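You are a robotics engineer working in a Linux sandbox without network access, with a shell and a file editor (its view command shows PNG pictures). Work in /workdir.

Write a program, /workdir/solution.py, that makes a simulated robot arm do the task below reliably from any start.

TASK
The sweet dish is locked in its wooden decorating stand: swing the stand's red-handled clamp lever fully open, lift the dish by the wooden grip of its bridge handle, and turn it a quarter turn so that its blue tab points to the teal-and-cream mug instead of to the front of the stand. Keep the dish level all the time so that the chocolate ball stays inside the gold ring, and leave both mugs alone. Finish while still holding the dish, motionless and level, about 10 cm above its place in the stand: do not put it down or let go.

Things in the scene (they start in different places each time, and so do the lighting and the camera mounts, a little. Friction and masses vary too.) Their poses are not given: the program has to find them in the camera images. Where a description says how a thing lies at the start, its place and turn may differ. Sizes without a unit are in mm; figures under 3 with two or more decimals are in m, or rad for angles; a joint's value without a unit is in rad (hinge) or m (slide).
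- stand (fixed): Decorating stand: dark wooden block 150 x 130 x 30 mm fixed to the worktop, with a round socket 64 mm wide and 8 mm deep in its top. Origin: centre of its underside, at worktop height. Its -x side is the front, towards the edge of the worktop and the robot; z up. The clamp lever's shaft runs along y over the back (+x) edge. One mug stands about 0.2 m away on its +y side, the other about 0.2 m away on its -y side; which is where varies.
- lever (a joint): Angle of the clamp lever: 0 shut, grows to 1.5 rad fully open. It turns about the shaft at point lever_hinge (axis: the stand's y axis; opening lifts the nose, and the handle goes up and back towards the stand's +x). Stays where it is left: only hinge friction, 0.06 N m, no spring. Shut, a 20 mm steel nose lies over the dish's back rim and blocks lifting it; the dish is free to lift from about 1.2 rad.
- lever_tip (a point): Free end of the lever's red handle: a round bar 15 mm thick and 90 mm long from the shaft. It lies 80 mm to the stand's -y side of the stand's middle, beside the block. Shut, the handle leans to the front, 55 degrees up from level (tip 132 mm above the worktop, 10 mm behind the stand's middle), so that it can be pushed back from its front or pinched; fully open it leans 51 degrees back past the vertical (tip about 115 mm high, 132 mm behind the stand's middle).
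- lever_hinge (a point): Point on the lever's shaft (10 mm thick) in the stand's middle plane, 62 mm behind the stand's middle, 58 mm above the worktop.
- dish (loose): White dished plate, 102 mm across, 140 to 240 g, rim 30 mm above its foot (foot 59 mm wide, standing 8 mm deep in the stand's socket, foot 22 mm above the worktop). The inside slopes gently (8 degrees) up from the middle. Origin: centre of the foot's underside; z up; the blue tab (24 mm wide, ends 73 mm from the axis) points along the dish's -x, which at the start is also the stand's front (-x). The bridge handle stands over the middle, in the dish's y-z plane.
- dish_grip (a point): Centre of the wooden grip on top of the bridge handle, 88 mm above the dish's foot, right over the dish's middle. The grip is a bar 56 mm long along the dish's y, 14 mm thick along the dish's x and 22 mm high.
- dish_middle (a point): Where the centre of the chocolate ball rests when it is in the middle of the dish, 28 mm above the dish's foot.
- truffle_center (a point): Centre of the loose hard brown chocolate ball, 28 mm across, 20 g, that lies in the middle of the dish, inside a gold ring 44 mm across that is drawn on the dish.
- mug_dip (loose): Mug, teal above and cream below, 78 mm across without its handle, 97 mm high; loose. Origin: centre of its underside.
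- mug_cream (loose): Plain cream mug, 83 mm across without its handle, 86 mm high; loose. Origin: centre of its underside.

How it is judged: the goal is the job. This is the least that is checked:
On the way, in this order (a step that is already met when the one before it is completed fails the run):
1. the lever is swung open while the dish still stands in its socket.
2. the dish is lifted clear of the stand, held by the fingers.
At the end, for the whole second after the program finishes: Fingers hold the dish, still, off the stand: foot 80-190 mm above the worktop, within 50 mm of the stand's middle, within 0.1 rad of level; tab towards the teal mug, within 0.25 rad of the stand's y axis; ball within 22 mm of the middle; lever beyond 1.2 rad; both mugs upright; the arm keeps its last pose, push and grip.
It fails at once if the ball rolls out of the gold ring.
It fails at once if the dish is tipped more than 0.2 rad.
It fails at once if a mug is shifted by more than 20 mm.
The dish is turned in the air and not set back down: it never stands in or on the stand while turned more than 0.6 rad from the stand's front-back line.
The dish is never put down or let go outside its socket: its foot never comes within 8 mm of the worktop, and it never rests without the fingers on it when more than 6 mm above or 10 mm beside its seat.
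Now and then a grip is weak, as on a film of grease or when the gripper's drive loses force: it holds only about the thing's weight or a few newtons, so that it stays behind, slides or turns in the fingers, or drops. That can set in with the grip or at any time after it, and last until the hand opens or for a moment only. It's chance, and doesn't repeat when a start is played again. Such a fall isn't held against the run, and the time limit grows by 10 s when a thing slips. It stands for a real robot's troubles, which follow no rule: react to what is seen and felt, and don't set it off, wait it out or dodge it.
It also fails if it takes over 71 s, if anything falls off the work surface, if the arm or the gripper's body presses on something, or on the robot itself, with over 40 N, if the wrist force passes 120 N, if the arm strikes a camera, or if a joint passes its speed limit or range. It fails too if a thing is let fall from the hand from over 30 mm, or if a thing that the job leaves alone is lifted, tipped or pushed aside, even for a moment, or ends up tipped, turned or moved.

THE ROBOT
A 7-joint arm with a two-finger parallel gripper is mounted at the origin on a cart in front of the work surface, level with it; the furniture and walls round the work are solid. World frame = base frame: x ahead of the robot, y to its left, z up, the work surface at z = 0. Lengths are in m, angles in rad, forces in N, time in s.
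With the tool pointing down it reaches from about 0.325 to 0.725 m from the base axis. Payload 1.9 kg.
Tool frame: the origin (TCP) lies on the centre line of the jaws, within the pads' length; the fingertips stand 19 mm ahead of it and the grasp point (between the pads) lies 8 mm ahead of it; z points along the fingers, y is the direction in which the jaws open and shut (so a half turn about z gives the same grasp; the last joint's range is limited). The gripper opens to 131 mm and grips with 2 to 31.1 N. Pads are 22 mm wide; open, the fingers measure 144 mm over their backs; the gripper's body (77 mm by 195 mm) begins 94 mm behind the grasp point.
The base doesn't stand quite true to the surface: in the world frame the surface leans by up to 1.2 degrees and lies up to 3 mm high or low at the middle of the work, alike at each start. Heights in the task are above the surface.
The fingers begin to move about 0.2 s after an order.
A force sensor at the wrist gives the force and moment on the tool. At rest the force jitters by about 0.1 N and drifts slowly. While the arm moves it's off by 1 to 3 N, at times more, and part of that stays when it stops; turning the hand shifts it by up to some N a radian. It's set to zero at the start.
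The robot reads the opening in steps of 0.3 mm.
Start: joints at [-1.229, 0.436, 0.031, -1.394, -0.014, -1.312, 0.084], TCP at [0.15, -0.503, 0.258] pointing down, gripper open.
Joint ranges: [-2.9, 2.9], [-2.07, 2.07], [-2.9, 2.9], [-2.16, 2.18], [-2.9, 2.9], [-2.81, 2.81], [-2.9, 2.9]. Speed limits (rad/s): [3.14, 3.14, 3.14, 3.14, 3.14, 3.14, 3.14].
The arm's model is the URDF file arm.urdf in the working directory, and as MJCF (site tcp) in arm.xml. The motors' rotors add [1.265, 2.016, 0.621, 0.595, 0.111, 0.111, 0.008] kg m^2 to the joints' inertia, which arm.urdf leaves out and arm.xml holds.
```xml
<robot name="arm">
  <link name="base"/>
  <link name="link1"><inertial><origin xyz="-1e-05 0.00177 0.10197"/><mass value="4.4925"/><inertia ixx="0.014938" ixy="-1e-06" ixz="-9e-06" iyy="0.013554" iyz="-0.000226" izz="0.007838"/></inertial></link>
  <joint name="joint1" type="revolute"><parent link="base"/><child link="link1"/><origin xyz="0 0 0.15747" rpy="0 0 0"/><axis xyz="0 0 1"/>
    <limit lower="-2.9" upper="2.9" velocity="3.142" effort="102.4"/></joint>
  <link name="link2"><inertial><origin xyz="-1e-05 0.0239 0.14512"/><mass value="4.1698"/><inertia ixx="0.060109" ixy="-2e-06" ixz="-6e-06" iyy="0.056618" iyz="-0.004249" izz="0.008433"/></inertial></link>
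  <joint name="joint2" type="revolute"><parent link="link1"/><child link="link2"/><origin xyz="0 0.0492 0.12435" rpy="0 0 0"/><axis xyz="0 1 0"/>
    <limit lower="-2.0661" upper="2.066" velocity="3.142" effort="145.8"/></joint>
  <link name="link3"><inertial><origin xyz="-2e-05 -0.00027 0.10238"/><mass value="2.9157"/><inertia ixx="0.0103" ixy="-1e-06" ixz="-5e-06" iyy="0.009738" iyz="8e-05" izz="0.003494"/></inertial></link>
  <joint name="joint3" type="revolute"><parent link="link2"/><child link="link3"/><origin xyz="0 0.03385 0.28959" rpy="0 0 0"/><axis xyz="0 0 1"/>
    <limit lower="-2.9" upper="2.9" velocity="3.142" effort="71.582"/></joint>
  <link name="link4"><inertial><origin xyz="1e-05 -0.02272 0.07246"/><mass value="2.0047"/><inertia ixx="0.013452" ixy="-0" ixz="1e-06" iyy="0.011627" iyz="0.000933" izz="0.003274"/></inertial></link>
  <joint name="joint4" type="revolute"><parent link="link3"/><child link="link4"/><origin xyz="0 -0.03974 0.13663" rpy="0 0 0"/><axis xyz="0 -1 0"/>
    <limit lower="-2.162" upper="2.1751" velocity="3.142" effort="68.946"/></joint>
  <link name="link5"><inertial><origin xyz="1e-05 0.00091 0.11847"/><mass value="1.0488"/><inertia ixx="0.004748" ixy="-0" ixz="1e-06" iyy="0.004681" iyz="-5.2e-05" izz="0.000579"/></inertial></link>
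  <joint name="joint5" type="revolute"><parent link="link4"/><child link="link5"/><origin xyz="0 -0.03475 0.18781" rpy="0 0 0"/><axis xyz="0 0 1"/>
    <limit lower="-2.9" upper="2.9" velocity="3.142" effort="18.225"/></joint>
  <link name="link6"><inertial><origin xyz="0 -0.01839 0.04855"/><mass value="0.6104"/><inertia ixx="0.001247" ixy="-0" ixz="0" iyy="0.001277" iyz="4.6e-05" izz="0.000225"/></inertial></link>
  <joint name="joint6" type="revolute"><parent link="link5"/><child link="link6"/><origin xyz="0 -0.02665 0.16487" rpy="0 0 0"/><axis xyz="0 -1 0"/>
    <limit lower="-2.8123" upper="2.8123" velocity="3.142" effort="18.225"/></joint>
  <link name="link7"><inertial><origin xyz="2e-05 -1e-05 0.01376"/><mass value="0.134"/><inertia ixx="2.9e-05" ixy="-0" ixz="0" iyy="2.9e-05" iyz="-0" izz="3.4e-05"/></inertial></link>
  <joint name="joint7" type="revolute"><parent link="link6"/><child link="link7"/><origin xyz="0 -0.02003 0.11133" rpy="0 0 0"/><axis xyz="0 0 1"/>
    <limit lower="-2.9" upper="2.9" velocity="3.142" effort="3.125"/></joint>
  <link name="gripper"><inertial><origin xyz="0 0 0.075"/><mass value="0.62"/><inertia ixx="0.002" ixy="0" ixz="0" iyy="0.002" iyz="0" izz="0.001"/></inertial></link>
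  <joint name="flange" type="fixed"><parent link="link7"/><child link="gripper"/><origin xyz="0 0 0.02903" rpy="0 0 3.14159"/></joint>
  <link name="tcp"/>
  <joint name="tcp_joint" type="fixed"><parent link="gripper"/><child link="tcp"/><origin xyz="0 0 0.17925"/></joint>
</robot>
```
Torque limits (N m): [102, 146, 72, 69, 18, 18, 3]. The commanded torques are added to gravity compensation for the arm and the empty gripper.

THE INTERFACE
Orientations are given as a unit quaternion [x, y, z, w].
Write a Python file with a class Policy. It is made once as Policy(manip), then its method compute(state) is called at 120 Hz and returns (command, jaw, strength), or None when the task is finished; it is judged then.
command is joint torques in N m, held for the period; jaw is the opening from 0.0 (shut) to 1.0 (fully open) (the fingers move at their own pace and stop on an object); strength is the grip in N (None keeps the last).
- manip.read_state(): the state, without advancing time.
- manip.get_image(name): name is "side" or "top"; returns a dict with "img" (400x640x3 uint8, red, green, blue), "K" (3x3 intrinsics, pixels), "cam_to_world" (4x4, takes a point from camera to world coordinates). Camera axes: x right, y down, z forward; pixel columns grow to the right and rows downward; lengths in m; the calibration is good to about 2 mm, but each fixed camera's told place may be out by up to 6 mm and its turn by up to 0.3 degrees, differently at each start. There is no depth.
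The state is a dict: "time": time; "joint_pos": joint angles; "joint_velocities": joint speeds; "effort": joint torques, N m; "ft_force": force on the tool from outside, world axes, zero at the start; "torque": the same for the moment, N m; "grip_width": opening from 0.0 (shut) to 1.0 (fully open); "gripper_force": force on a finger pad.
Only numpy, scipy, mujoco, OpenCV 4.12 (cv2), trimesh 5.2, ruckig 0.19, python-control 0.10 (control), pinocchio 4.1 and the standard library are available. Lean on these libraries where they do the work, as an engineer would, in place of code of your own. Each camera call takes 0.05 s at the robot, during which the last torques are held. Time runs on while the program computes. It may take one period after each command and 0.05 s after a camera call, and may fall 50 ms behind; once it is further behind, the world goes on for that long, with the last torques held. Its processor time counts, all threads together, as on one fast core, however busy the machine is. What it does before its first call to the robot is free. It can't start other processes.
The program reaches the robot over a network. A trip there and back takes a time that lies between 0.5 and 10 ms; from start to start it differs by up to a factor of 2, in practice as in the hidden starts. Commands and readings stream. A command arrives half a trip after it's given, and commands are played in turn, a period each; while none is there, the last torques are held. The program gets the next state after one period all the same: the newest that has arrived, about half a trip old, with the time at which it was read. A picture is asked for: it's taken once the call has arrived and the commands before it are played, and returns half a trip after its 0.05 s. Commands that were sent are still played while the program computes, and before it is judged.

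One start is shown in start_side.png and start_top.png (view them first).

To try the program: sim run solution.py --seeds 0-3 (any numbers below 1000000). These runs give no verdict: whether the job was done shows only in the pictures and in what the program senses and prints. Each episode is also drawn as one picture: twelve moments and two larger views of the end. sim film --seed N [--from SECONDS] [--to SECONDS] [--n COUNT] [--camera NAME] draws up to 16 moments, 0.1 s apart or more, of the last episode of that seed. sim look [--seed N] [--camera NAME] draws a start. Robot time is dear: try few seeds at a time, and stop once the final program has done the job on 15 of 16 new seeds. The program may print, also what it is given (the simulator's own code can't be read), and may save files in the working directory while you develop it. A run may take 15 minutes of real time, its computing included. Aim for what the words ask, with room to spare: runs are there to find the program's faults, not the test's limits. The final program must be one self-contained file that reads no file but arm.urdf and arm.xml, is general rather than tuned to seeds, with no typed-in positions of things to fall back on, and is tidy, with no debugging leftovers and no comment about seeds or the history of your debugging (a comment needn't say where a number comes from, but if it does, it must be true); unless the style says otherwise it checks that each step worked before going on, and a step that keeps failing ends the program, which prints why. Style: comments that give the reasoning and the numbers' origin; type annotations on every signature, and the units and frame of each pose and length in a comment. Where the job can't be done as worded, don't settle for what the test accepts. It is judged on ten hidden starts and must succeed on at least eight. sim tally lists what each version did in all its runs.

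View /workdir/start_side.png

View /workdir/start_top.png

```bash
cd /workdir; ls -la; cat arm.xml; sim --help; sim run --help; nproc
```

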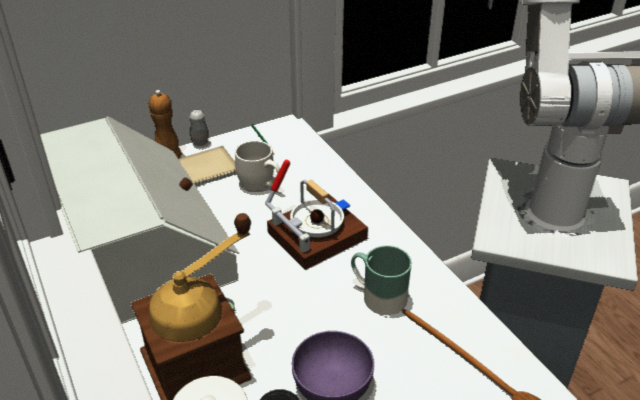

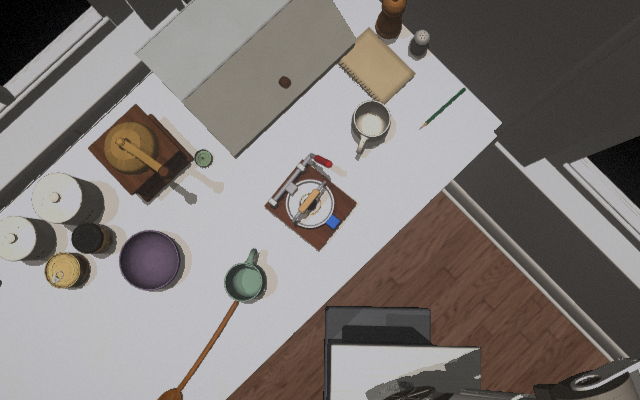

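```text
total 812
drwxr-xr-x  3 agent agent   4096 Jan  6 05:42 .
drwxr-xr-x 23 root  root    4096 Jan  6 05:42 ..
-rw-r--r--  1 agent agent   3476 Jan  1  1970 arm.urdf
-rw-r--r--  1 agent agent   2415 Jan  1  1970 arm.xml
drwxr-xr-x  2 agent agent   4096 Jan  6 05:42 pics
-rw-r--r--  1 agent agent 399209 Jan  1  1970 start_side.png
-rw-r--r--  1 agent agent 409106 Jan  1  1970 start_top.png
<mujoco model="arm">
  <compiler angle="radian" eulerseq="XYZ"/>
  <worldbody>
    <body name="link1" pos="0 0 0.15747" euler="0 0 0">
      <joint name="joint1" axis="0 0 1" range="-2.9 2.9" armature="1.27"/>
      <inertial pos="-1e-05 0.00177 0.10197" mass="4.4925" fullinertia="0.014938 0.013554 0.007838 -1e-06 -9e-06 -0.000226"/>
      <body name="link2" pos="0 0.0492 0.12435" euler="0 0 0">
        <joint name="joint2" axis="0 1 0" range="-2.0661 2.066" armature="2.02"/>
        <inertial pos="-1e-05 0.0239 0.14512" mass="4.1698" fullinertia="0.060109 0.056618 0.008433 -2e-06 -6e-06 -0.004249"/>
        <body name="link3" pos="0 0.03385 0.28959" euler="0 0 0">
          <joint name="joint3" axis="0 0 1" range="-2.9 2.9" armature="0.621"/>
          <inertial pos="-2e-05 -0.00027 0.10238" mass="2.9157" fullinertia="0.0103 0.009738 0.003494 -1e-06 -5e-06 8e-05"/>
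          <body name="link4" pos="0 -0.03974 0.13663" euler="0 0 0">
            <joint name="joint4" axis="0 -1 0" range="-2.162 2.1751" armature="0.595"/>
            <inertial pos="1e-05 -0.02272 0.07246" mass="2.0047" fullinertia="0.013452 0.011627 0.003274 -0 1e-06 0.000933"/>
            <body name="link5" pos="0 -0.03475 0.18781" euler="0 0 0">
              <joint name="joint5" axis="0 0 1" range="-2.9 2.9" armature="0.111"/>
              <inertial pos="1e-05 0.00091 0.11847" mass="1.0488" fullinertia="0.004748 0.004681 0.000579 -0 1e-06 -5.2e-05"/>
              <body name="link6" pos="0 -0.02665 0.16487" euler="0 0 0">
                <joint name="joint6" axis="0 -1 0" range="-2.8123 2.8123" armature="0.111"/>
                <inertial pos="0 -0.01839 0.04855" mass="0.6104" fullinertia="0.001247 0.001277 0.000225 -0 0 4.6e-05"/>
                <body name="link7" pos="0 -0.02003 0.11133" euler="0 0 0">
                  <joint name="joint7" axis="0 0 1" range="-2.9 2.9" armature="0.00833"/>
                  <inertial pos="2e-05 -1e-05 0.01376" mass="0.134" fullinertia="2.9e-05 2.9e-05 3.4e-05 -0 0 -0"/>
                  <body name="gripper" pos="0 0 0.02903" euler="0 0 3.14159">
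                    <inertial pos="0 0 0.075" mass="0.62" diaginertia="0.002 0.002 0.001"/>
                    <site name="tcp" pos="0 0 0.17925"/>
                  </body>
                </body>
              </body>
            </body>
          </body>
        </body>
      </body>
    </body>
  </worldbody>
</mujoco>usage: sim [-h] {run,look,film,tally} ...

positional arguments:
  {run,look,film,tally}

options:
  -h, --help            show this help message and exit
usage: sim run [-h] [--seeds SEEDS] [--film] program

positional arguments:
  program

options:
  -h, --help     show this help message and exit
  --seeds SEEDS
  --film
4
```

```bash
cd /workdir; mkdir -p data; cat > grab.py <<'E'
import numpy as np, pickle, time, os
class Policy:
    def __init__(s, m):
        d={n:m.get_image(n) for n in ("top","side")}
        d['state']=m.read_state()
        f=f"data/{time.time():.3f}.pkl"
        pickle.dump(d,open(f,"wb"))
        print(f)
        np.set_printoptions(precision=4,suppress=True)
        if len(os.listdir('data'))<3:
          for n in ("top","side"): print(d[n]['K'],d[n]['cam_to_world'])
          print(d['state'])
    def compute(s,st): return None
E
time sim run grab.py --seeds 0-7; sim look --help; sim film --help; ls pics data; sim tally
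```

```text
seed 0: ran (1.41 s)
  peaks (forces smoothed over 0.04 s; joint_speed as a share of its limit): {'wrist_N': 0.79, 'joint_speed': 0.03}
  printed:
    data/1799215121.660.pkl
    [[648.3724   0.     321.4454]
     [  0.     648.3724 195.3605]
     [  0.       0.       1.    ]] [[ 0.0027 -0.9928  0.1197  0.3202]
     [-1.     -0.0019  0.0067  0.1867]
     [-0.0064 -0.1197 -0.9928  1.4132]
     [ 0.      0.      0.      1.    ]]
    [[689.3142   0.     317.1567]
     [  0.     689.3142 191.6388]
     [  0.       0.       1.    ]] [[-0.9556 -0.1583  0.2484  0.1272]
     [-0.2939  0.569  -0.768   1.1886]
     [-0.0197 -0.807  -0.5903  0.8918]
     [ 0.      0.      0.      1.    ]]
    {'time': 0.1083, 'joint_pos': array([-1.2292,  0.4449,  0.0327, -1.4003, -0.0118, -1.3123,  0.0837]), 'joint_velocities': array([ 0.0017, -0.0005, -0.0006, -0.0006,  0.0008,  0.0012,  0.0015]), 'effort': array([ -0.2412, -24.1822,  -1.4862,   8.9363,  -0.5929,  -0.0214,
             0.0052]), 'ft_force': array([-0.0184,  0.0596,  0.0285]), 'torque': array([-0.0099, -0.0084, -0.0134]), 'gripper_force': 0.0, 'grip_width': 0.9993750952598689}
seed 1: ran (1.41 s)
  peaks (forces smoothed over 0.04 s; joint_speed as a share of its limit): {'wrist_N': 0.79, 'joint_speed': 0.03}
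  printed:
    data/1799215121.893.pkl
seed 2: ran (1.41 s)
  peaks (forces smoothed over 0.04 s; joint_speed as a share of its limit): {'wrist_N': 0.79, 'joint_speed': 0.03}
  printed:
    data/1799215121.900.pkl
seed 3: ran (1.41 s)
  peaks (forces smoothed over 0.04 s; joint_speed as a share of its limit): {'wrist_N': 0.79, 'joint_speed': 0.03}
  printed:
    data/1799215121.640.pkl
    [[648.3724   0.     321.4454]
     [  0.     648.3724 195.3605]
     [  0.       0.       1.    ]] [[-0.0124 -0.9946  0.1027  0.3214]
     [-0.9998  0.0136  0.0108  0.1679]
     [-0.0122 -0.1026 -0.9947  1.4323]
     [ 0.      0.      0.      1.    ]]
    [[689.3142   0.     317.1567]
     [  0.     689.3142 191.6388]
     [  0.       0.       1.    ]] [[-0.9418 -0.2143  0.2589  0.1267]
     [-0.3358  0.5672 -0.752   1.1859]
     [ 0.0143 -0.7952 -0.6062  0.9067]
     [ 0.      0.      0.      1.    ]]
    {'time': 0.1083, 'joint_pos': array([-1.2292,  0.4449,  0.0327, -1.4002, -0.0118, -1.3123,  0.0837]), 'joint_velocities': array([-0.0022, -0.0023, -0.0001,  0.    , -0.0006,  0.0022, -0.0011]), 'effort': array([ -0.2442, -24.1845,  -1.4827,   8.9397,  -0.5961,  -0.0288,
             0.0039]), 'ft_force': array([-0.1106, -0.1721, -0.2671]), 'torque': array([ 0.0057,  0.0056, -0.0095]), 'gripper_force': 0.0, 'grip_width': 0.9993750952598689}
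seed 4: ran (1.41 s)
  peaks (forces smoothed over 0.04 s; joint_speed as a share of its limit): {'wrist_N': 0.79, 'joint_speed': 0.03}
  printed:
    data/1799215127.789.pkl
seed 5: ran (1.41 s)
  peaks (forces smoothed over 0.04 s; joint_speed as a share of its limit): {'wrist_N': 0.79, 'joint_speed': 0.03}
  printed:
    data/1799215128.162.pkl
seed 6: ran (1.41 s)
  peaks (forces smoothed over 0.04 s; joint_speed as a share of its limit): {'wrist_N': 0.79, 'joint_speed': 0.03}
  printed:
    data/1799215127.940.pkl
seed 7: ran (1.41 s)
  peaks (forces smoothed over 0.04 s; joint_speed as a share of its limit): {'wrist_N': 0.79, 'joint_speed': 0.03}
  printed:
    data/1799215128.388.pkl
8 run
usage: sim look [-h] [--seed SEED] [--camera CAMERA]

options:
  -h, --help       show this help message and exit
  --seed SEED
  --camera CAMERA
usage: sim film [-h] [--seed SEED] [--from START] [--to STOP] [--n N]
                [--camera CAMERA]

options:
  -h, --help       show this help message and exit
  --seed SEED
  --from START
  --to STOP
  --n N
  --camera CAMERA
data:
1799215121.640.pkl
1799215121.660.pkl
1799215121.893.pkl
1799215121.900.pkl
1799215127.789.pkl
1799215127.940.pkl
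1799215128.162.pkl
1799215128.388.pkl

pics:
version 1, grab.py: 8 runs, on seeds 0-7; peak wrist force 1 N, highest fall 0 mm, largest shift of a thing to be left alone 0 mm
The program as it stands hasn't run.

real	0m15.138s
user	0m0.043s
sys	0m0.011s
```

```bash
cd /workdir; i=0; for f in 1799215121.660 1799215121.893 1799215121.900 1799215121.640 1799215127.789 1799215128.162 1799215127.940 1799215128.388; do mv data/$f.pkl data/s$i.pkl; i=$((i+1)); done
cat > mont.py <<'E'
import pickle,cv2,numpy as np
D=[pickle.load(open(f'data/s{i}.pkl','rb')) for i in range(8)]
for n in('top','side'):
    ims=[d[n]['img'][...,::-1] for d in D]
    cv2.imwrite(f'pics/all_{n}.png',np.vstack([np.hstack(ims[i:i+2]) for i in range(0,8,2)]))
    cs=[]
    for im in ims:
        f=im.astype(int); m=(f[...,0]>f[...,2]+60)&(f[...,0]>f[...,1]+30)
        y,x=np.nonzero(m); x=int(np.median(x))-20; y=int(np.median(y))+(-20 if n=='top' else 5)
        cs.append(cv2.resize(im[y-65:y+65,x-65:x+65],None,fx=4,fy=4,interpolation=cv2.INTER_CUBIC))
    cv2.imwrite(f'pics/crop_{n}.png',np.vstack([np.hstack(cs[i:i+4]) for i in range(0,8,4)]))
E
python3 mont.py
```

View /workdir/pics/all_top.png

View /workdir/pics/all_side.png

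View /workdir/pics/crop_top.png

View /workdir/pics/crop_side.png

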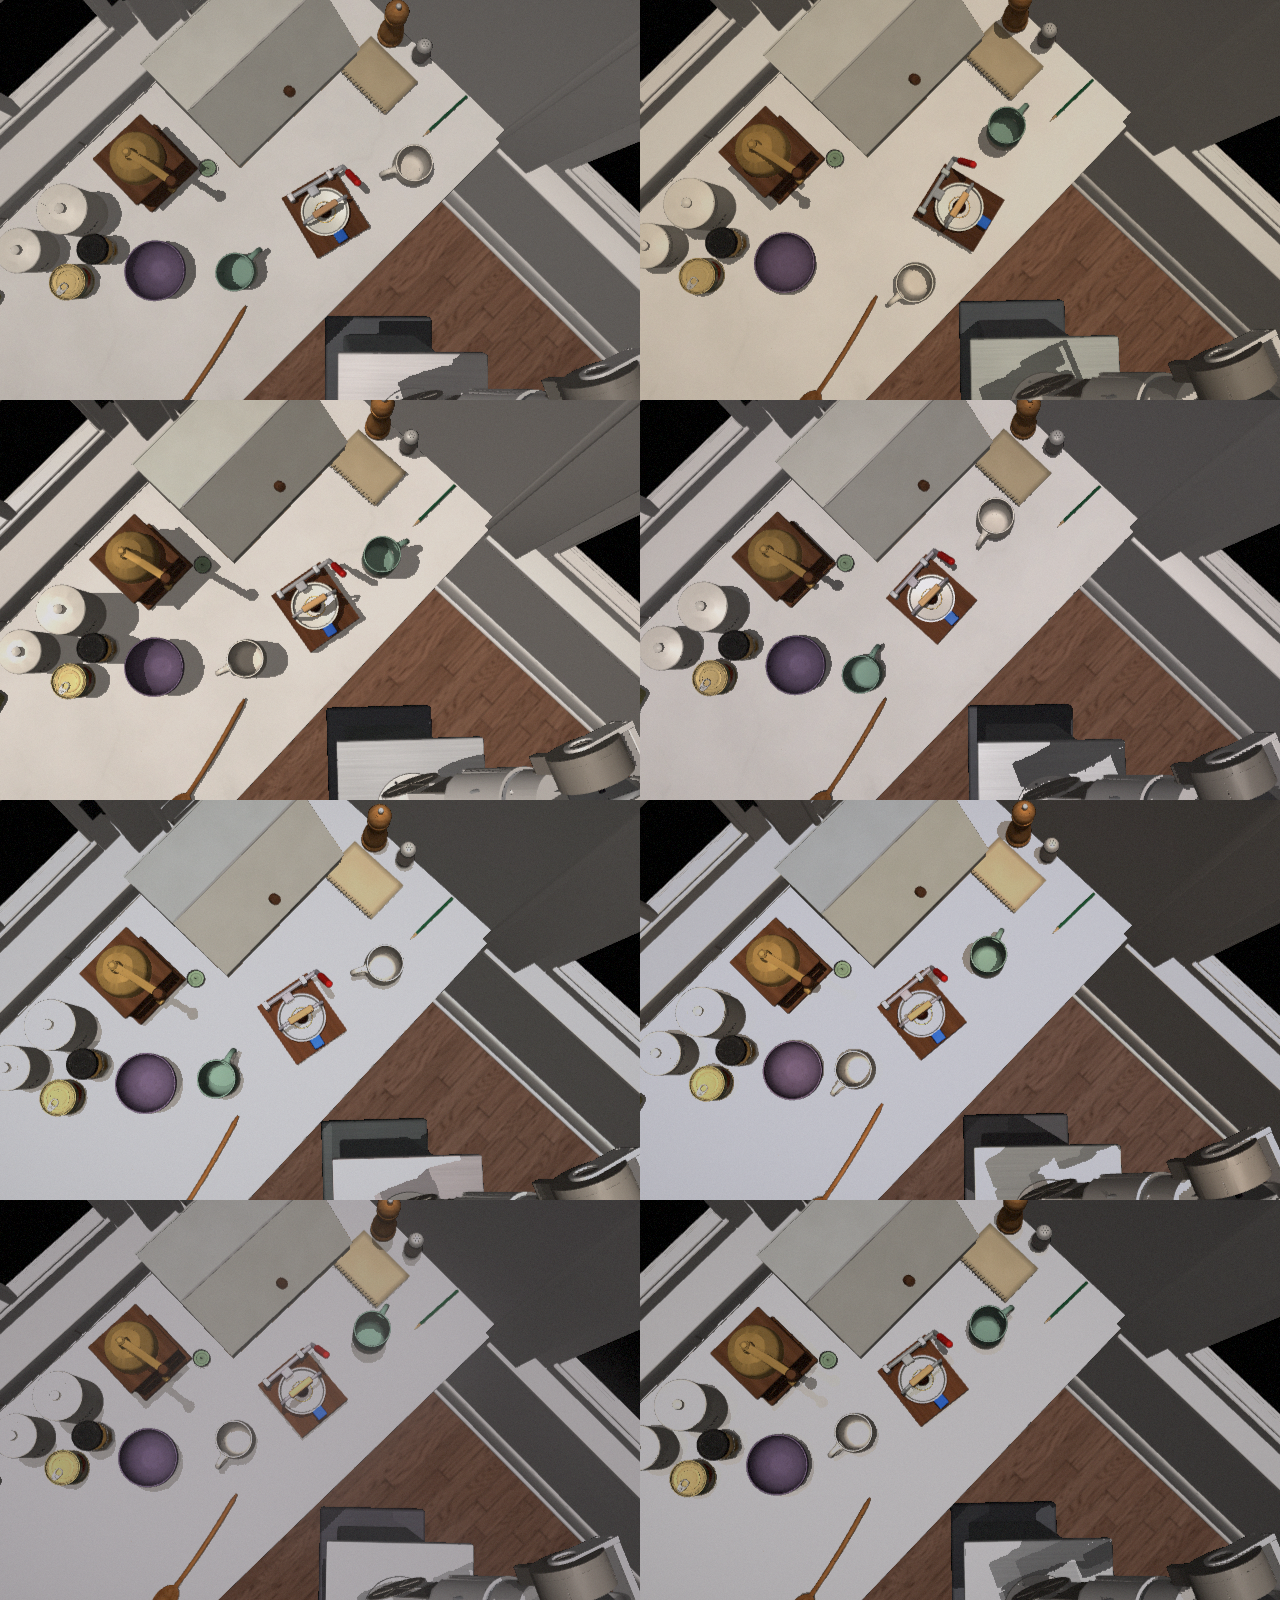

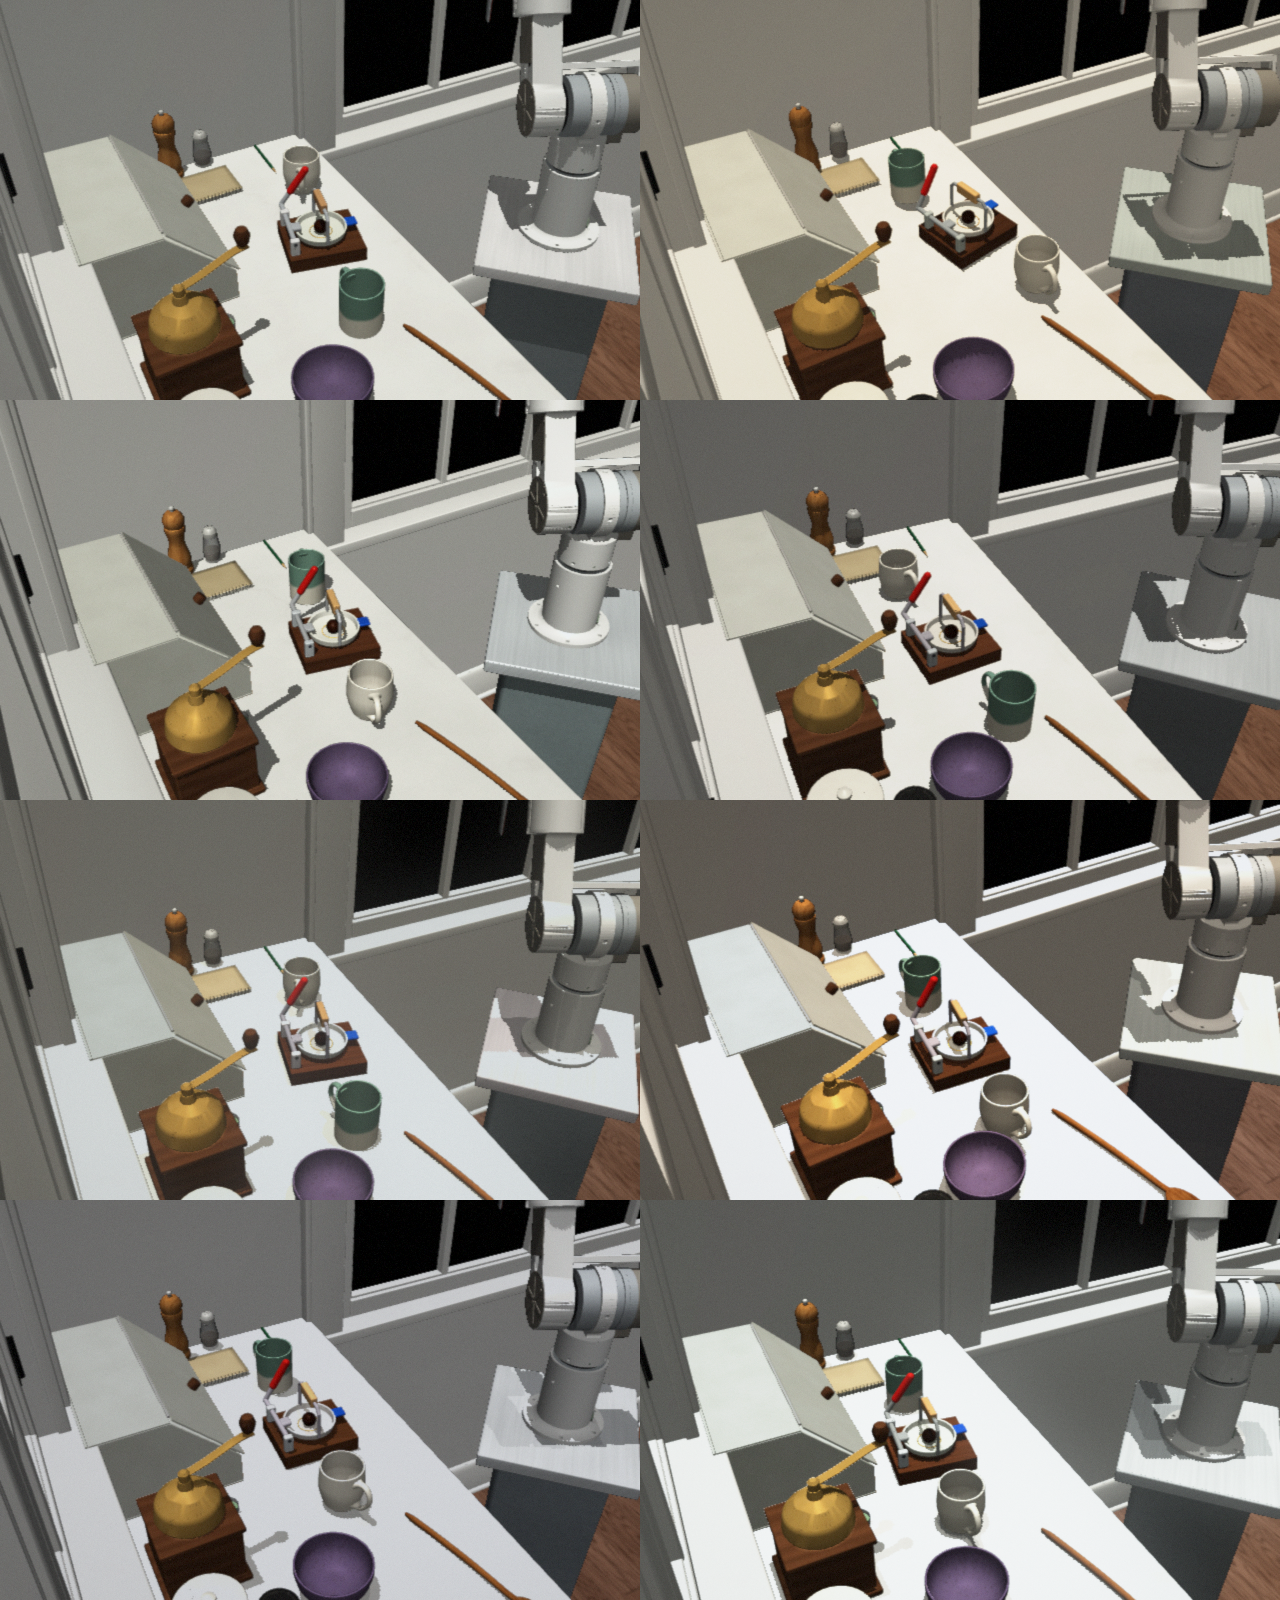

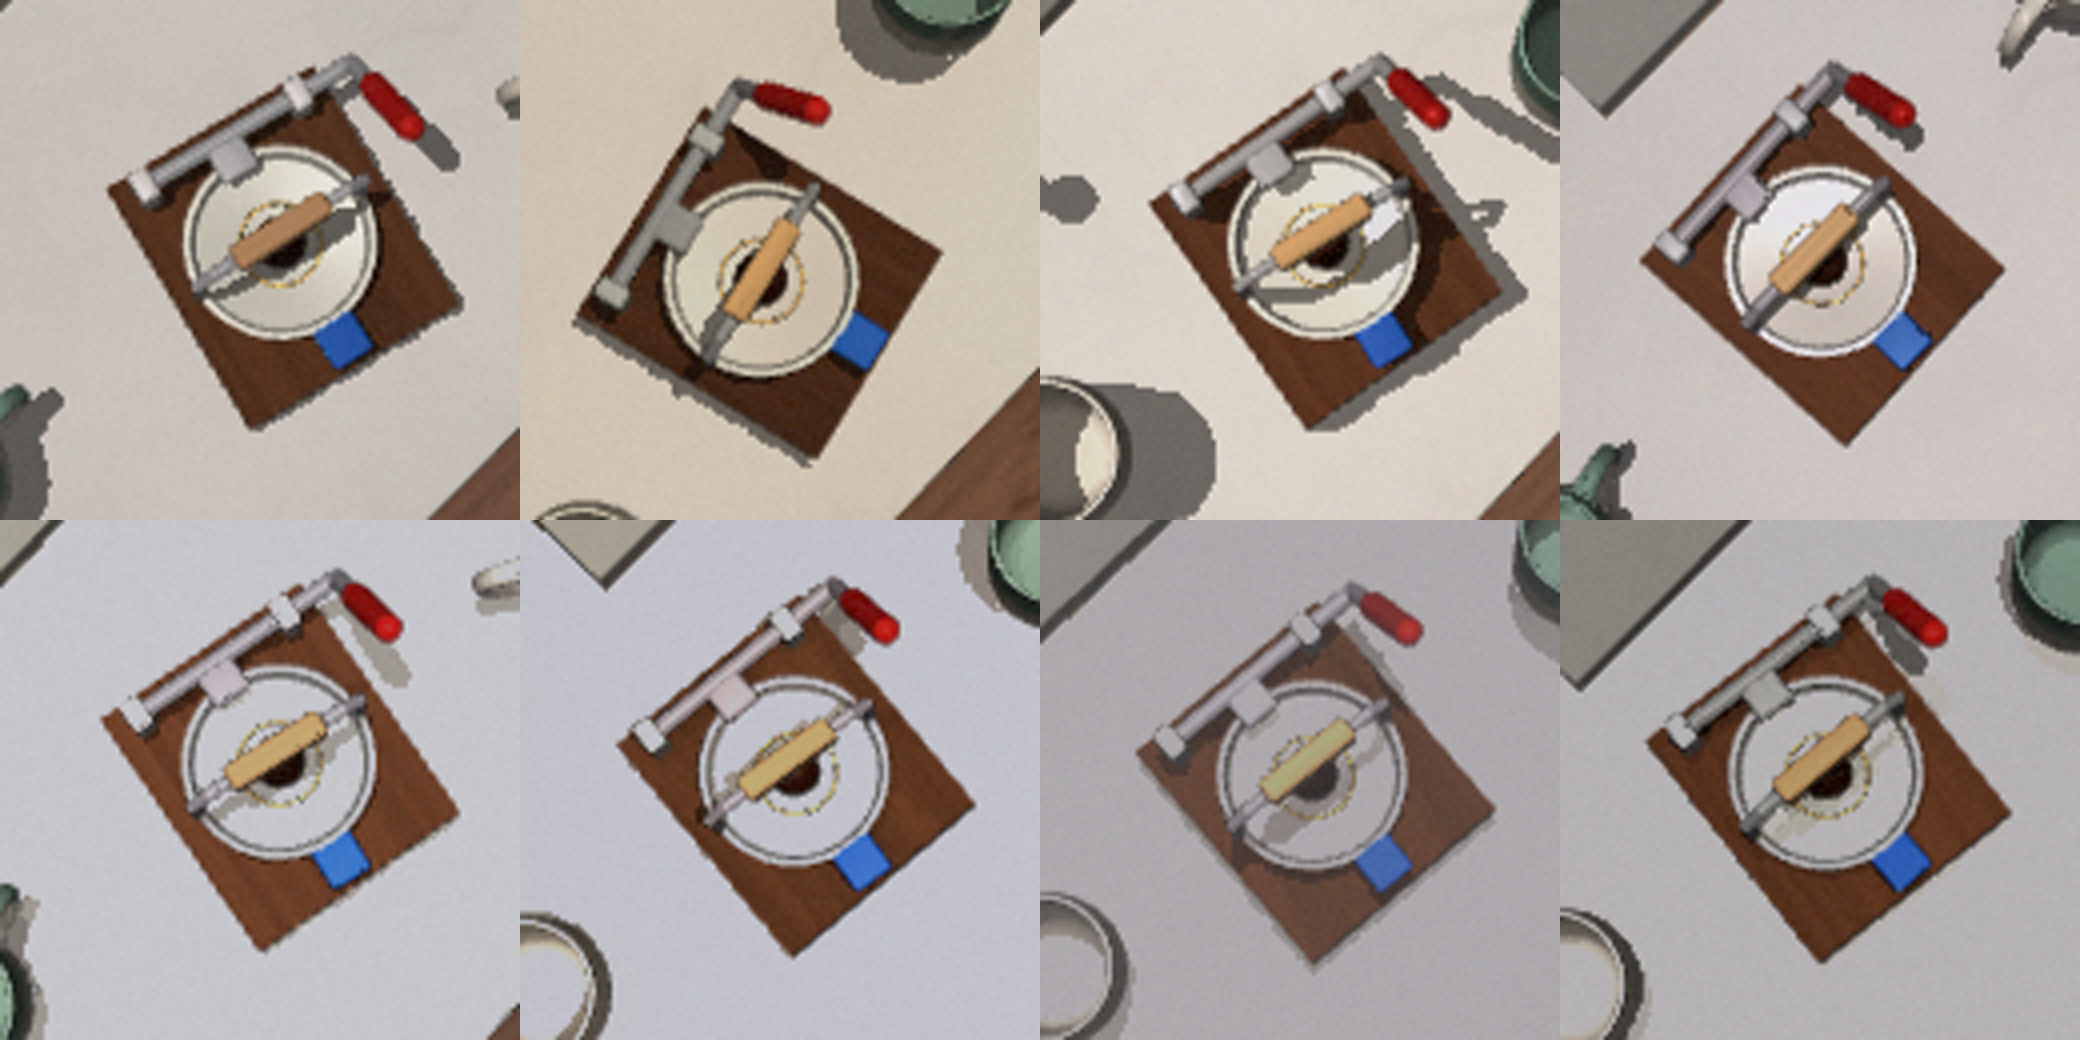

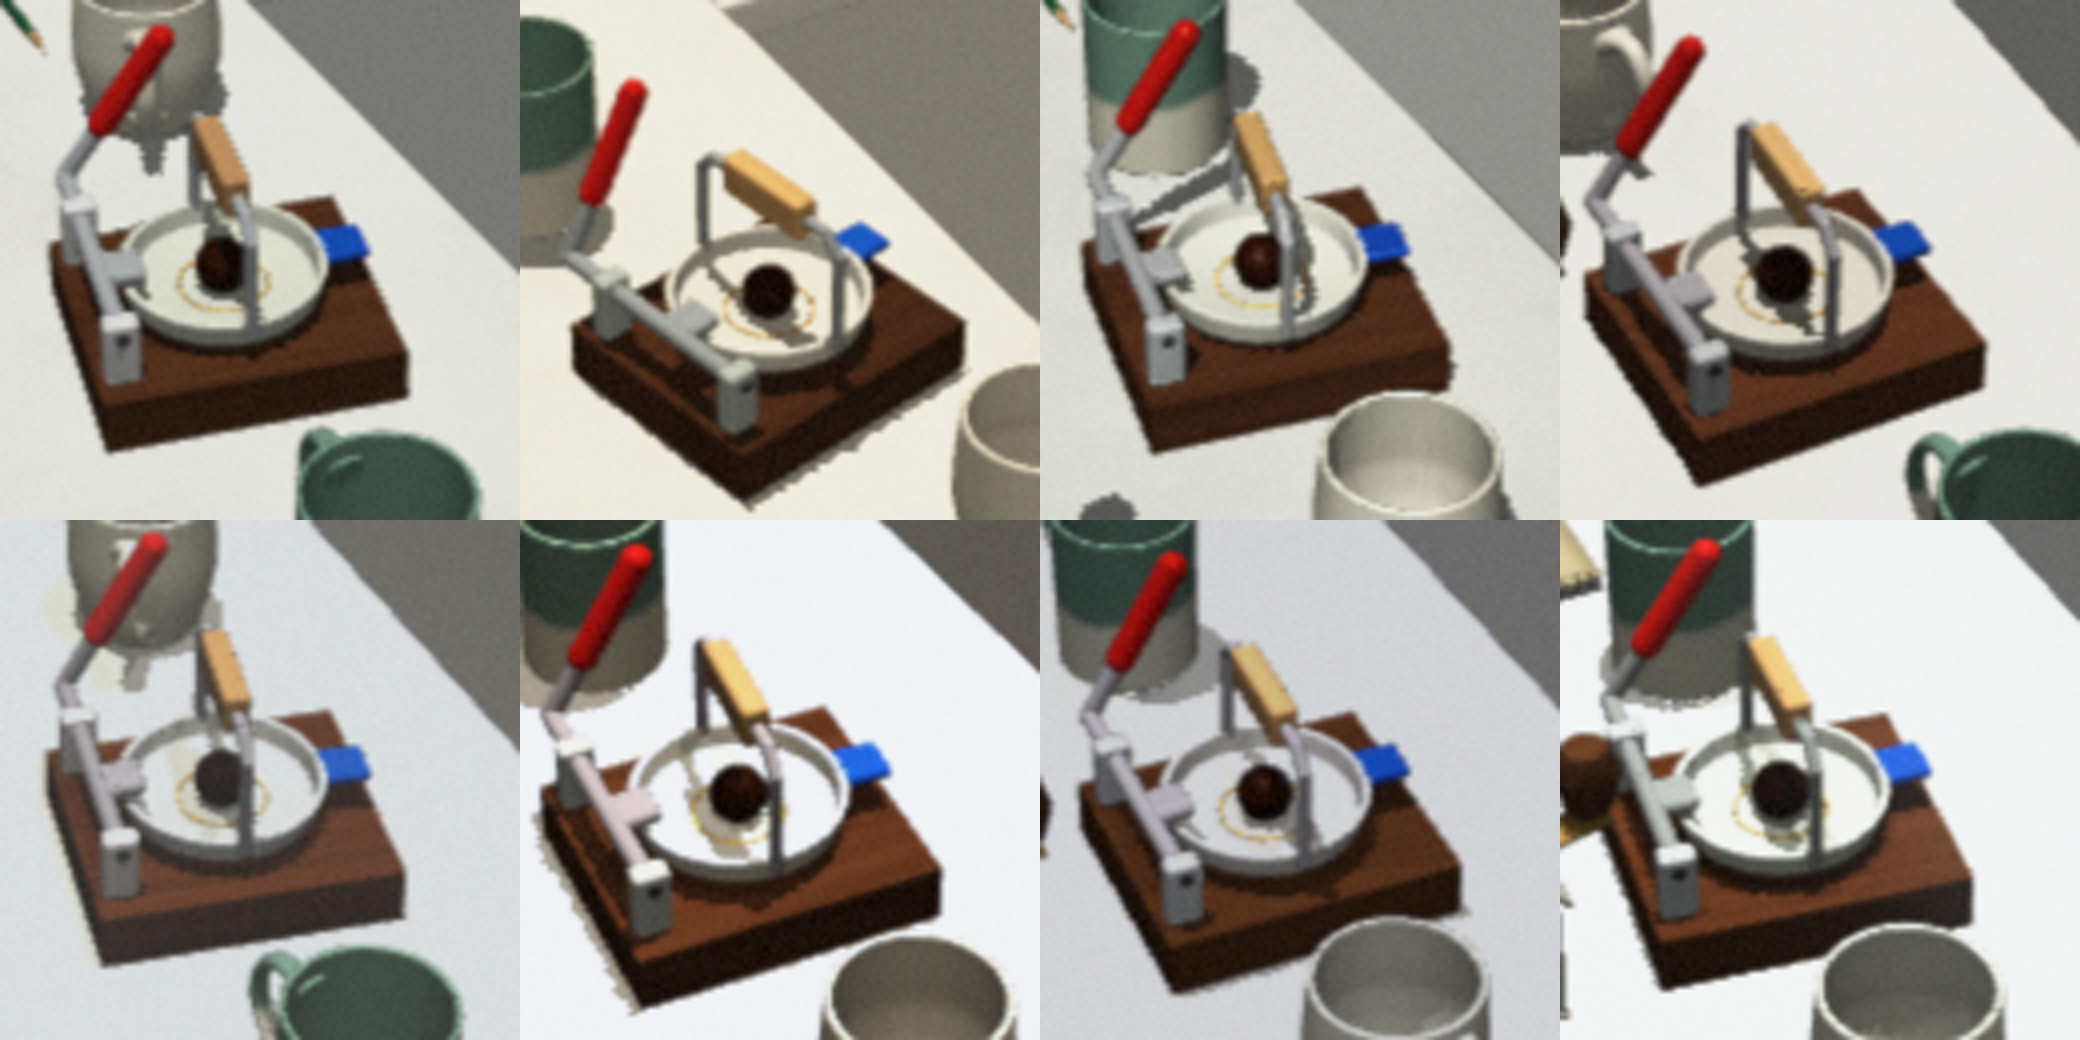

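```bash
cd /workdir; cat > p1.py <<'E'
import pickle,cv2,numpy as np, mujoco
np.set_printoptions(precision=1,suppress=True,linewidth=160)
D=[pickle.load(open(f'data/s{i}.pkl','rb')) for i in range(8)]
def ray(c,uv):
    d=c['cam_to_world'][:3,:3]@np.linalg.solve(c['K'],[*uv,1]); return c['cam_to_world'][:3,3],d/np.linalg.norm(d)
def atz(c,uv,z):
    o,d=ray(c,uv); return o+d*(z-o[2])/d[2]
def proj(c,p):
    T=c['cam_to_world']; q=c['K']@(T[:3,:3].T@(p-T[:3,3])); return q[:2]/q[2]
def tri(d,a,b):
    A=0;B=0
    for c,uv in((d['top'],a),(d['side'],b)):
        o,v=ray(c,uv);P=np.eye(3)-np.outer(v,v);A=A+P;B=B+P@o
    return np.linalg.solve(A,B)
out=[]
for d in D:
    F={}
    row=[]
    for n in('top','side'):
        c=d[n];hsv=cv2.cvtColor(c['img'],cv2.COLOR_RGB2HSV).astype(int);h,s,v=hsv.transpose(2,0,1)
        M=dict(blue=(h>100)&(h<120)&(s>110)&(v>70),red=((h<4)|(h>172))&(s>130)&(v>70),tan=(h>=11)&(h<28)&(s>75)&(v>125),teal=(h>60)&(h<92)&(s>40)&(v>25),wood=(h>=3)&(h<14)&(s>65)&(v<150))
        vis=c['img'][...,::-1]//3
        for k,col in dict(wood=(90,90,90),blue=(255,0,0),red=(0,0,255),tan=(0,255,255),teal=(0,255,0)).items(): vis[M[k]]=col
        for k in('blue','red','tan'):
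            N,L,S,C=cv2.connectedComponentsWithStats(M[k].astype('u1'))
            a=S[:,4].copy();a[0]=0
            if k!='blue': a[np.linalg.norm(C-F[n,'blue'],axis=1)>(50 if k=='tan' else 90)]=0
            F[n,k]=C[a.argmax()]
        x,y=F[n,'tan'].astype(int)
        if n=='top':
            m=M['wood'].astype('u1');k=np.zeros_like(m);cv2.circle(k,(int(x),int(y)+3),52,1,-1);m=cv2.morphologyEx(m*k*(cv2.dilate(M['red'].astype('u1'),np.ones((5,5)))==0),cv2.MORPH_OPEN,np.ones((1,1)))
            P=np.array([atz(c,(u,w),.03)[:2] for w,u in zip(*np.nonzero(m))])
            r=cv2.minAreaRect((P*1000).astype('f4')); print(np.array(r[0]),np.array(r[1]),round(r[2],1),end=' | ')
        row.append(cv2.resize(vis[y-80:y+120,x-110:x+110],None,fx=2,fy=2,interpolation=0))
    out.append(np.hstack(row))
    P={k:tri(d,F['top',k],F['side',k])*1000 for k in('blue','red','tan')}
    a=np.radians(r[2]);R=np.array([[np.cos(a),np.sin(a),0],[-np.sin(a),np.cos(a),0],[0,0,1]])
    print(P['tan'],R@(P['blue']-P['tan']),R@(P['red']-P['tan']),atz(d['top'],F['top','tan'],.11)*1000,atz(d['side'],F['side','tan'],.11)*1000)
cv2.imwrite('pics/m.png',np.vstack([np.hstack(out[i:i+2]) for i in range(0,8,2)]))
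d=D[0]
print('knob',tri(d,(289,91),(187,201))*1e3,'lid corner',tri(d,(240,166),(240,268))*1e3,'ridge',tri(d,(189,112),(163,235))*1e3,'grinder',tri(d,(175,184),(242,236))*1e3,'corner',atz(d['top'],(500,137),0)*1e3,atz(d['top'],(440,62),0)*1e3)
m=mujoco.MjModel.from_xml_path('arm.xml');dd=mujoco.MjData(m);dd.qpos[:]=d['state']['joint_pos'];mujoco.mj_forward(m,dd)
np.set_printoptions(precision=3);print(dd.site_xpos,dd.site_xmat.reshape(3,3),dd.qfrc_bias)
E
python3 p1.py
```

View /workdir/pics/m.png

```text
[451.  187.8] [151.3 130.4] 31.1 | [448.9 188.5 110. ] [-61.6  -2.1 -70. ] [ 25.8 -82.3  -9.7] [451.5 189.2 110. ] [446.1 188.3 110. ]
[426.7 185. ] [149.9 130.6] 57.6 | [425.1 182.3 126.2] [-59.1   1.2 -66.4] [ 32.3 -80.1  -4.4] [425.3 182.1 110. ] [432.1 161.6 110. ]
[447.5 198.8] [151.7 130.5] 33.5 | [448.9 200.2 109.3] [-61.6   2.8 -68.2] [ 27.7 -81.5  -3.9] [448.3 200.1 110. ] [449.3 201.1 110. ]
[460.3 249.2] [151.1 129.8] 47.3 | [459.3 248.7 122.6] [-61.    2.1 -69.6] [ 27.2 -80.4  -8.3] [459.9 249.3 110. ] [465.4 233.7 110. ]
[443.4 217.1] [149.6 129.3] 32.9 | [446.5 218.  118.3] [-61.2   2.2 -69.1] [ 30.5 -79.6  -5. ] [444.4 217.6 110. ] [452.7 208.2 110. ]
[437.9 268. ] [150.9 130.5] 38.7 | [437.4 267.1 120.6] [-61.1   3.3 -69.1] [ 30.2 -80.   -4.9] [437.9 267.7 110. ] [441.7 254.6 110. ]
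[471.5 216. ] [149.6 129.4] 41.6 | [471.7 216.7 117.8] [-61.    0.9 -69.3] [ 28.8 -81.8  -3.9] [471.7 216.9 110. ] [476.  207.4 110. ]
[497.5 241.1] [151.7 130.1] 37.5 | [495.9 241.5 119.2] [-61.2  -2.5 -69.2] [ 27.4 -81.6  -6.6] [496.7 241.8 110. ] [500.9 230.3 110. ]
knob [691.8 262.1 106.4] lid corner [542.6 367.   63.5] ridge [628.7 451.3 187.6] grinder [482.6 464.7 229.2] corner [ 621.5 -199.1    0. ] [793.  -69.6   0. ]
[[ 0.15 -0.5   0.25]] [[ 0.287 -0.958 -0.003]
 [-0.958 -0.287  0.016]
 [-0.016 -0.001 -1.   ]] [  0.    -24.353  -1.42    8.923  -0.578  -0.028   0.   ]
```

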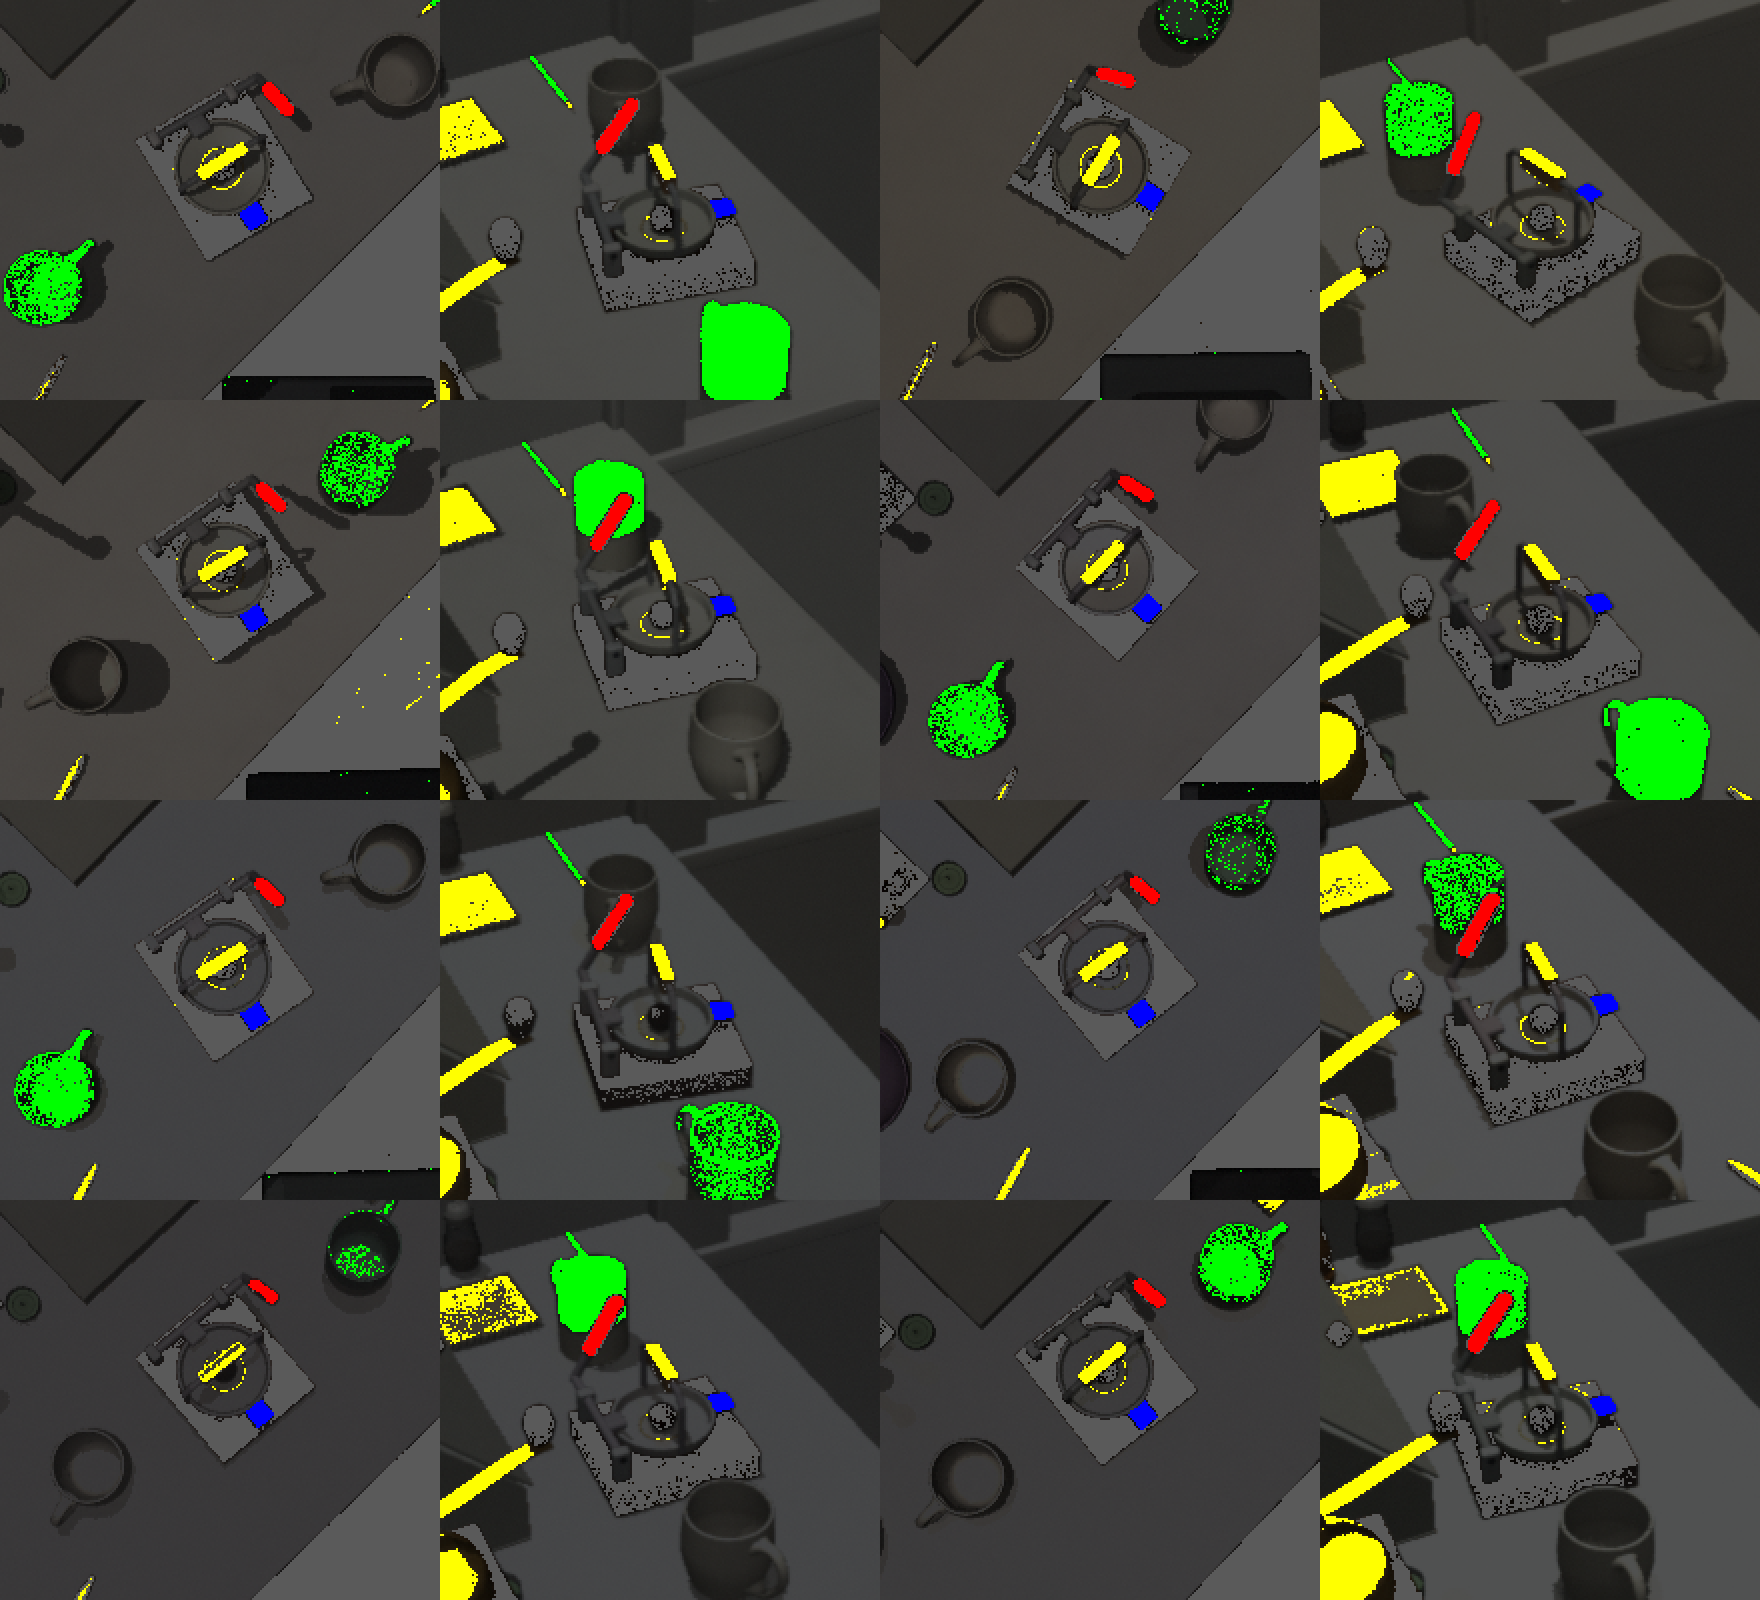

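```bash
cd /workdir; cat > t1.py <<'E'
import numpy as np, pickle, mujoco
from scipy.spatial.transform import Rotation as Ro
DT=1/120
def down(y): c,s=np.cos(y),np.sin(y); return np.array([[c,s,0],[s,-c,0],[0,0,-1.]])
class Policy:
    def __init__(s, m):
        s.mn=m; s.m=mujoco.MjModel.from_xml_path('arm.xml'); s.d=mujoco.MjData(s.m)
        st=m.read_state(); print(st['time'],st['joint_pos']); s.q=st['joint_pos'].copy(); s.v=np.zeros(7); s.I=np.zeros(7); s.q0=s.q.copy()
        s.p,s.R,_=s.fk(s.q); s.jaw=1; s.g=s.script(); s.log=[]; s.pics=[]
    def fk(s,q):
        s.d.qpos[:]=q; mujoco.mj_kinematics(s.m,s.d); mujoco.mj_comPos(s.m,s.d); J=np.zeros((6,7)); mujoco.mj_jacSite(s.m,s.d,J[:3],J[3:],0)
        return s.d.site_xpos[0].copy(),s.d.site_xmat[0].reshape(3,3).copy(),J
    def move(s,p,R,T):
        p0,R0=s.p,s.R; w=Ro.from_matrix(R@R0.T).as_rotvec(); n=int(T/DT)
        for i in range(1,n+1):
            u=i/n;u=u**3*(10-15*u+6*u*u); s.p=p0+(np.array(p)-p0)*u; s.R=Ro.from_rotvec(w*u).as_matrix()@R0; yield
    def wait(s,T):
        for i in range(int(T/DT)): yield
    def script(s):
        yield from s.move([.45,.2,.26],down(.7),4); yield from s.wait(.7)
        yield from s.move([.45,.2,.2],down(.7-1.57),2.5); yield from s.wait(.7)
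        s.pics+=[s.mn.get_image('side'),s.mn.get_image('top')]
        s.jaw=.3; yield from s.wait(2)
        for i in range(240): s.jaw-=.15/240; yield
        yield from s.wait(.5)
        s.pics+=[s.mn.get_image('side')]
        yield from s.move([.453,.202,.2],s.R,.6); yield from s.wait(1)
        yield from s.move([.453,.202,.3],s.R,3); yield from s.wait(1)
        s.pics+=[s.mn.get_image('side')]
    def compute(s,st):
        try: next(s.g)
        except StopIteration:
            pickle.dump((s.log,s.pics),open('data/t1.pkl','wb')); return None
        q=s.q.copy()
        for _ in range(2):
            p,R,J=s.fk(q); e=np.r_[s.p-p,Ro.from_matrix(s.R@R.T).as_rotvec()]; k=[0,1,3,4,5,6]
            q[k]+=np.linalg.solve(J[:,k],e)
        v=(q-s.q)/DT; a=(v-s.v)/DT; s.q,s.v=q,v
        s.d.qpos[:]=q; mujoco.mj_forward(s.m,s.d)
        Ma=np.zeros(7); mujoco.mj_mulM(s.m,s.d,Ma,a)
        KP=np.array([700,1000,400,400,60,60,6.]);KD=np.array([65,95,35,32,4,4.2,.3])
        e=q-st['joint_pos']; s.I+=KP*4*e*DT
        tau=Ma+KP*e+KD*(v-st['joint_velocities'])+s.I
        p,R,_=s.fk(st['joint_pos'])
        s.log.append(dict(st,qr=q,vr=v,tau=tau,Ma=Ma,pe=p-s.p,re=Ro.from_matrix(R@s.R.T).as_rotvec(),jaw=s.jaw))
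        return tau,s.jaw,20
E
sim run t1.py --seeds 0; python3 -c "import matplotlib" ; cat > pl1.py <<'E'
import pickle,numpy as np,cv2,matplotlib.pyplot as P
L,pics=pickle.load(open('data/t1.pkl','rb'));g=lambda k:np.array([l[k] for l in L]);t=g('time')
f,A=P.subplots(7,2,figsize=(18,16))
for j in range(7): A[j,0].plot(t,(g('tau')-g('Ma'))[:,j]);A[j,0].twinx().plot(t,g('vr')[:,j],'r',t,g('joint_velocities')[:,j],'g',lw=.5);A[j,0].grid()
for a,k in zip(A[:,1],['pe','re','ft_force','torque','grip_width','gripper_force']): a.plot(t,g(k));a.set_title(k);a.grid()
A[4,1].plot(t,g('jaw'));A[6,1].plot(t,g('qr')-g('joint_pos'))
P.tight_layout();P.savefig('pics/p.png')
I=[cv2.resize(p['img'][...,::-1],None,fx=1.5,fy=1.5) for p in pics];cv2.imwrite('pics/m.png',np.vstack([np.hstack(I[:2]),np.hstack(I[2:])]))
E
python3 pl1.py
```

```text
seed 0: ran (19.59 s, 0.07 s of it while the program computed)
  peaks (forces smoothed over 0.04 s; joint_speed as a share of its limit): {'wrist_N': 0.67, 'joint_speed': 0.38}
  printed:
    0.0 [-1.22919343  0.4448111   0.03268318 -1.40017302 -0.01183149 -1.31236225
      0.08373296]
seed 0 drawn, picture: /workdir/pics/film_9_0.png
1 run
```

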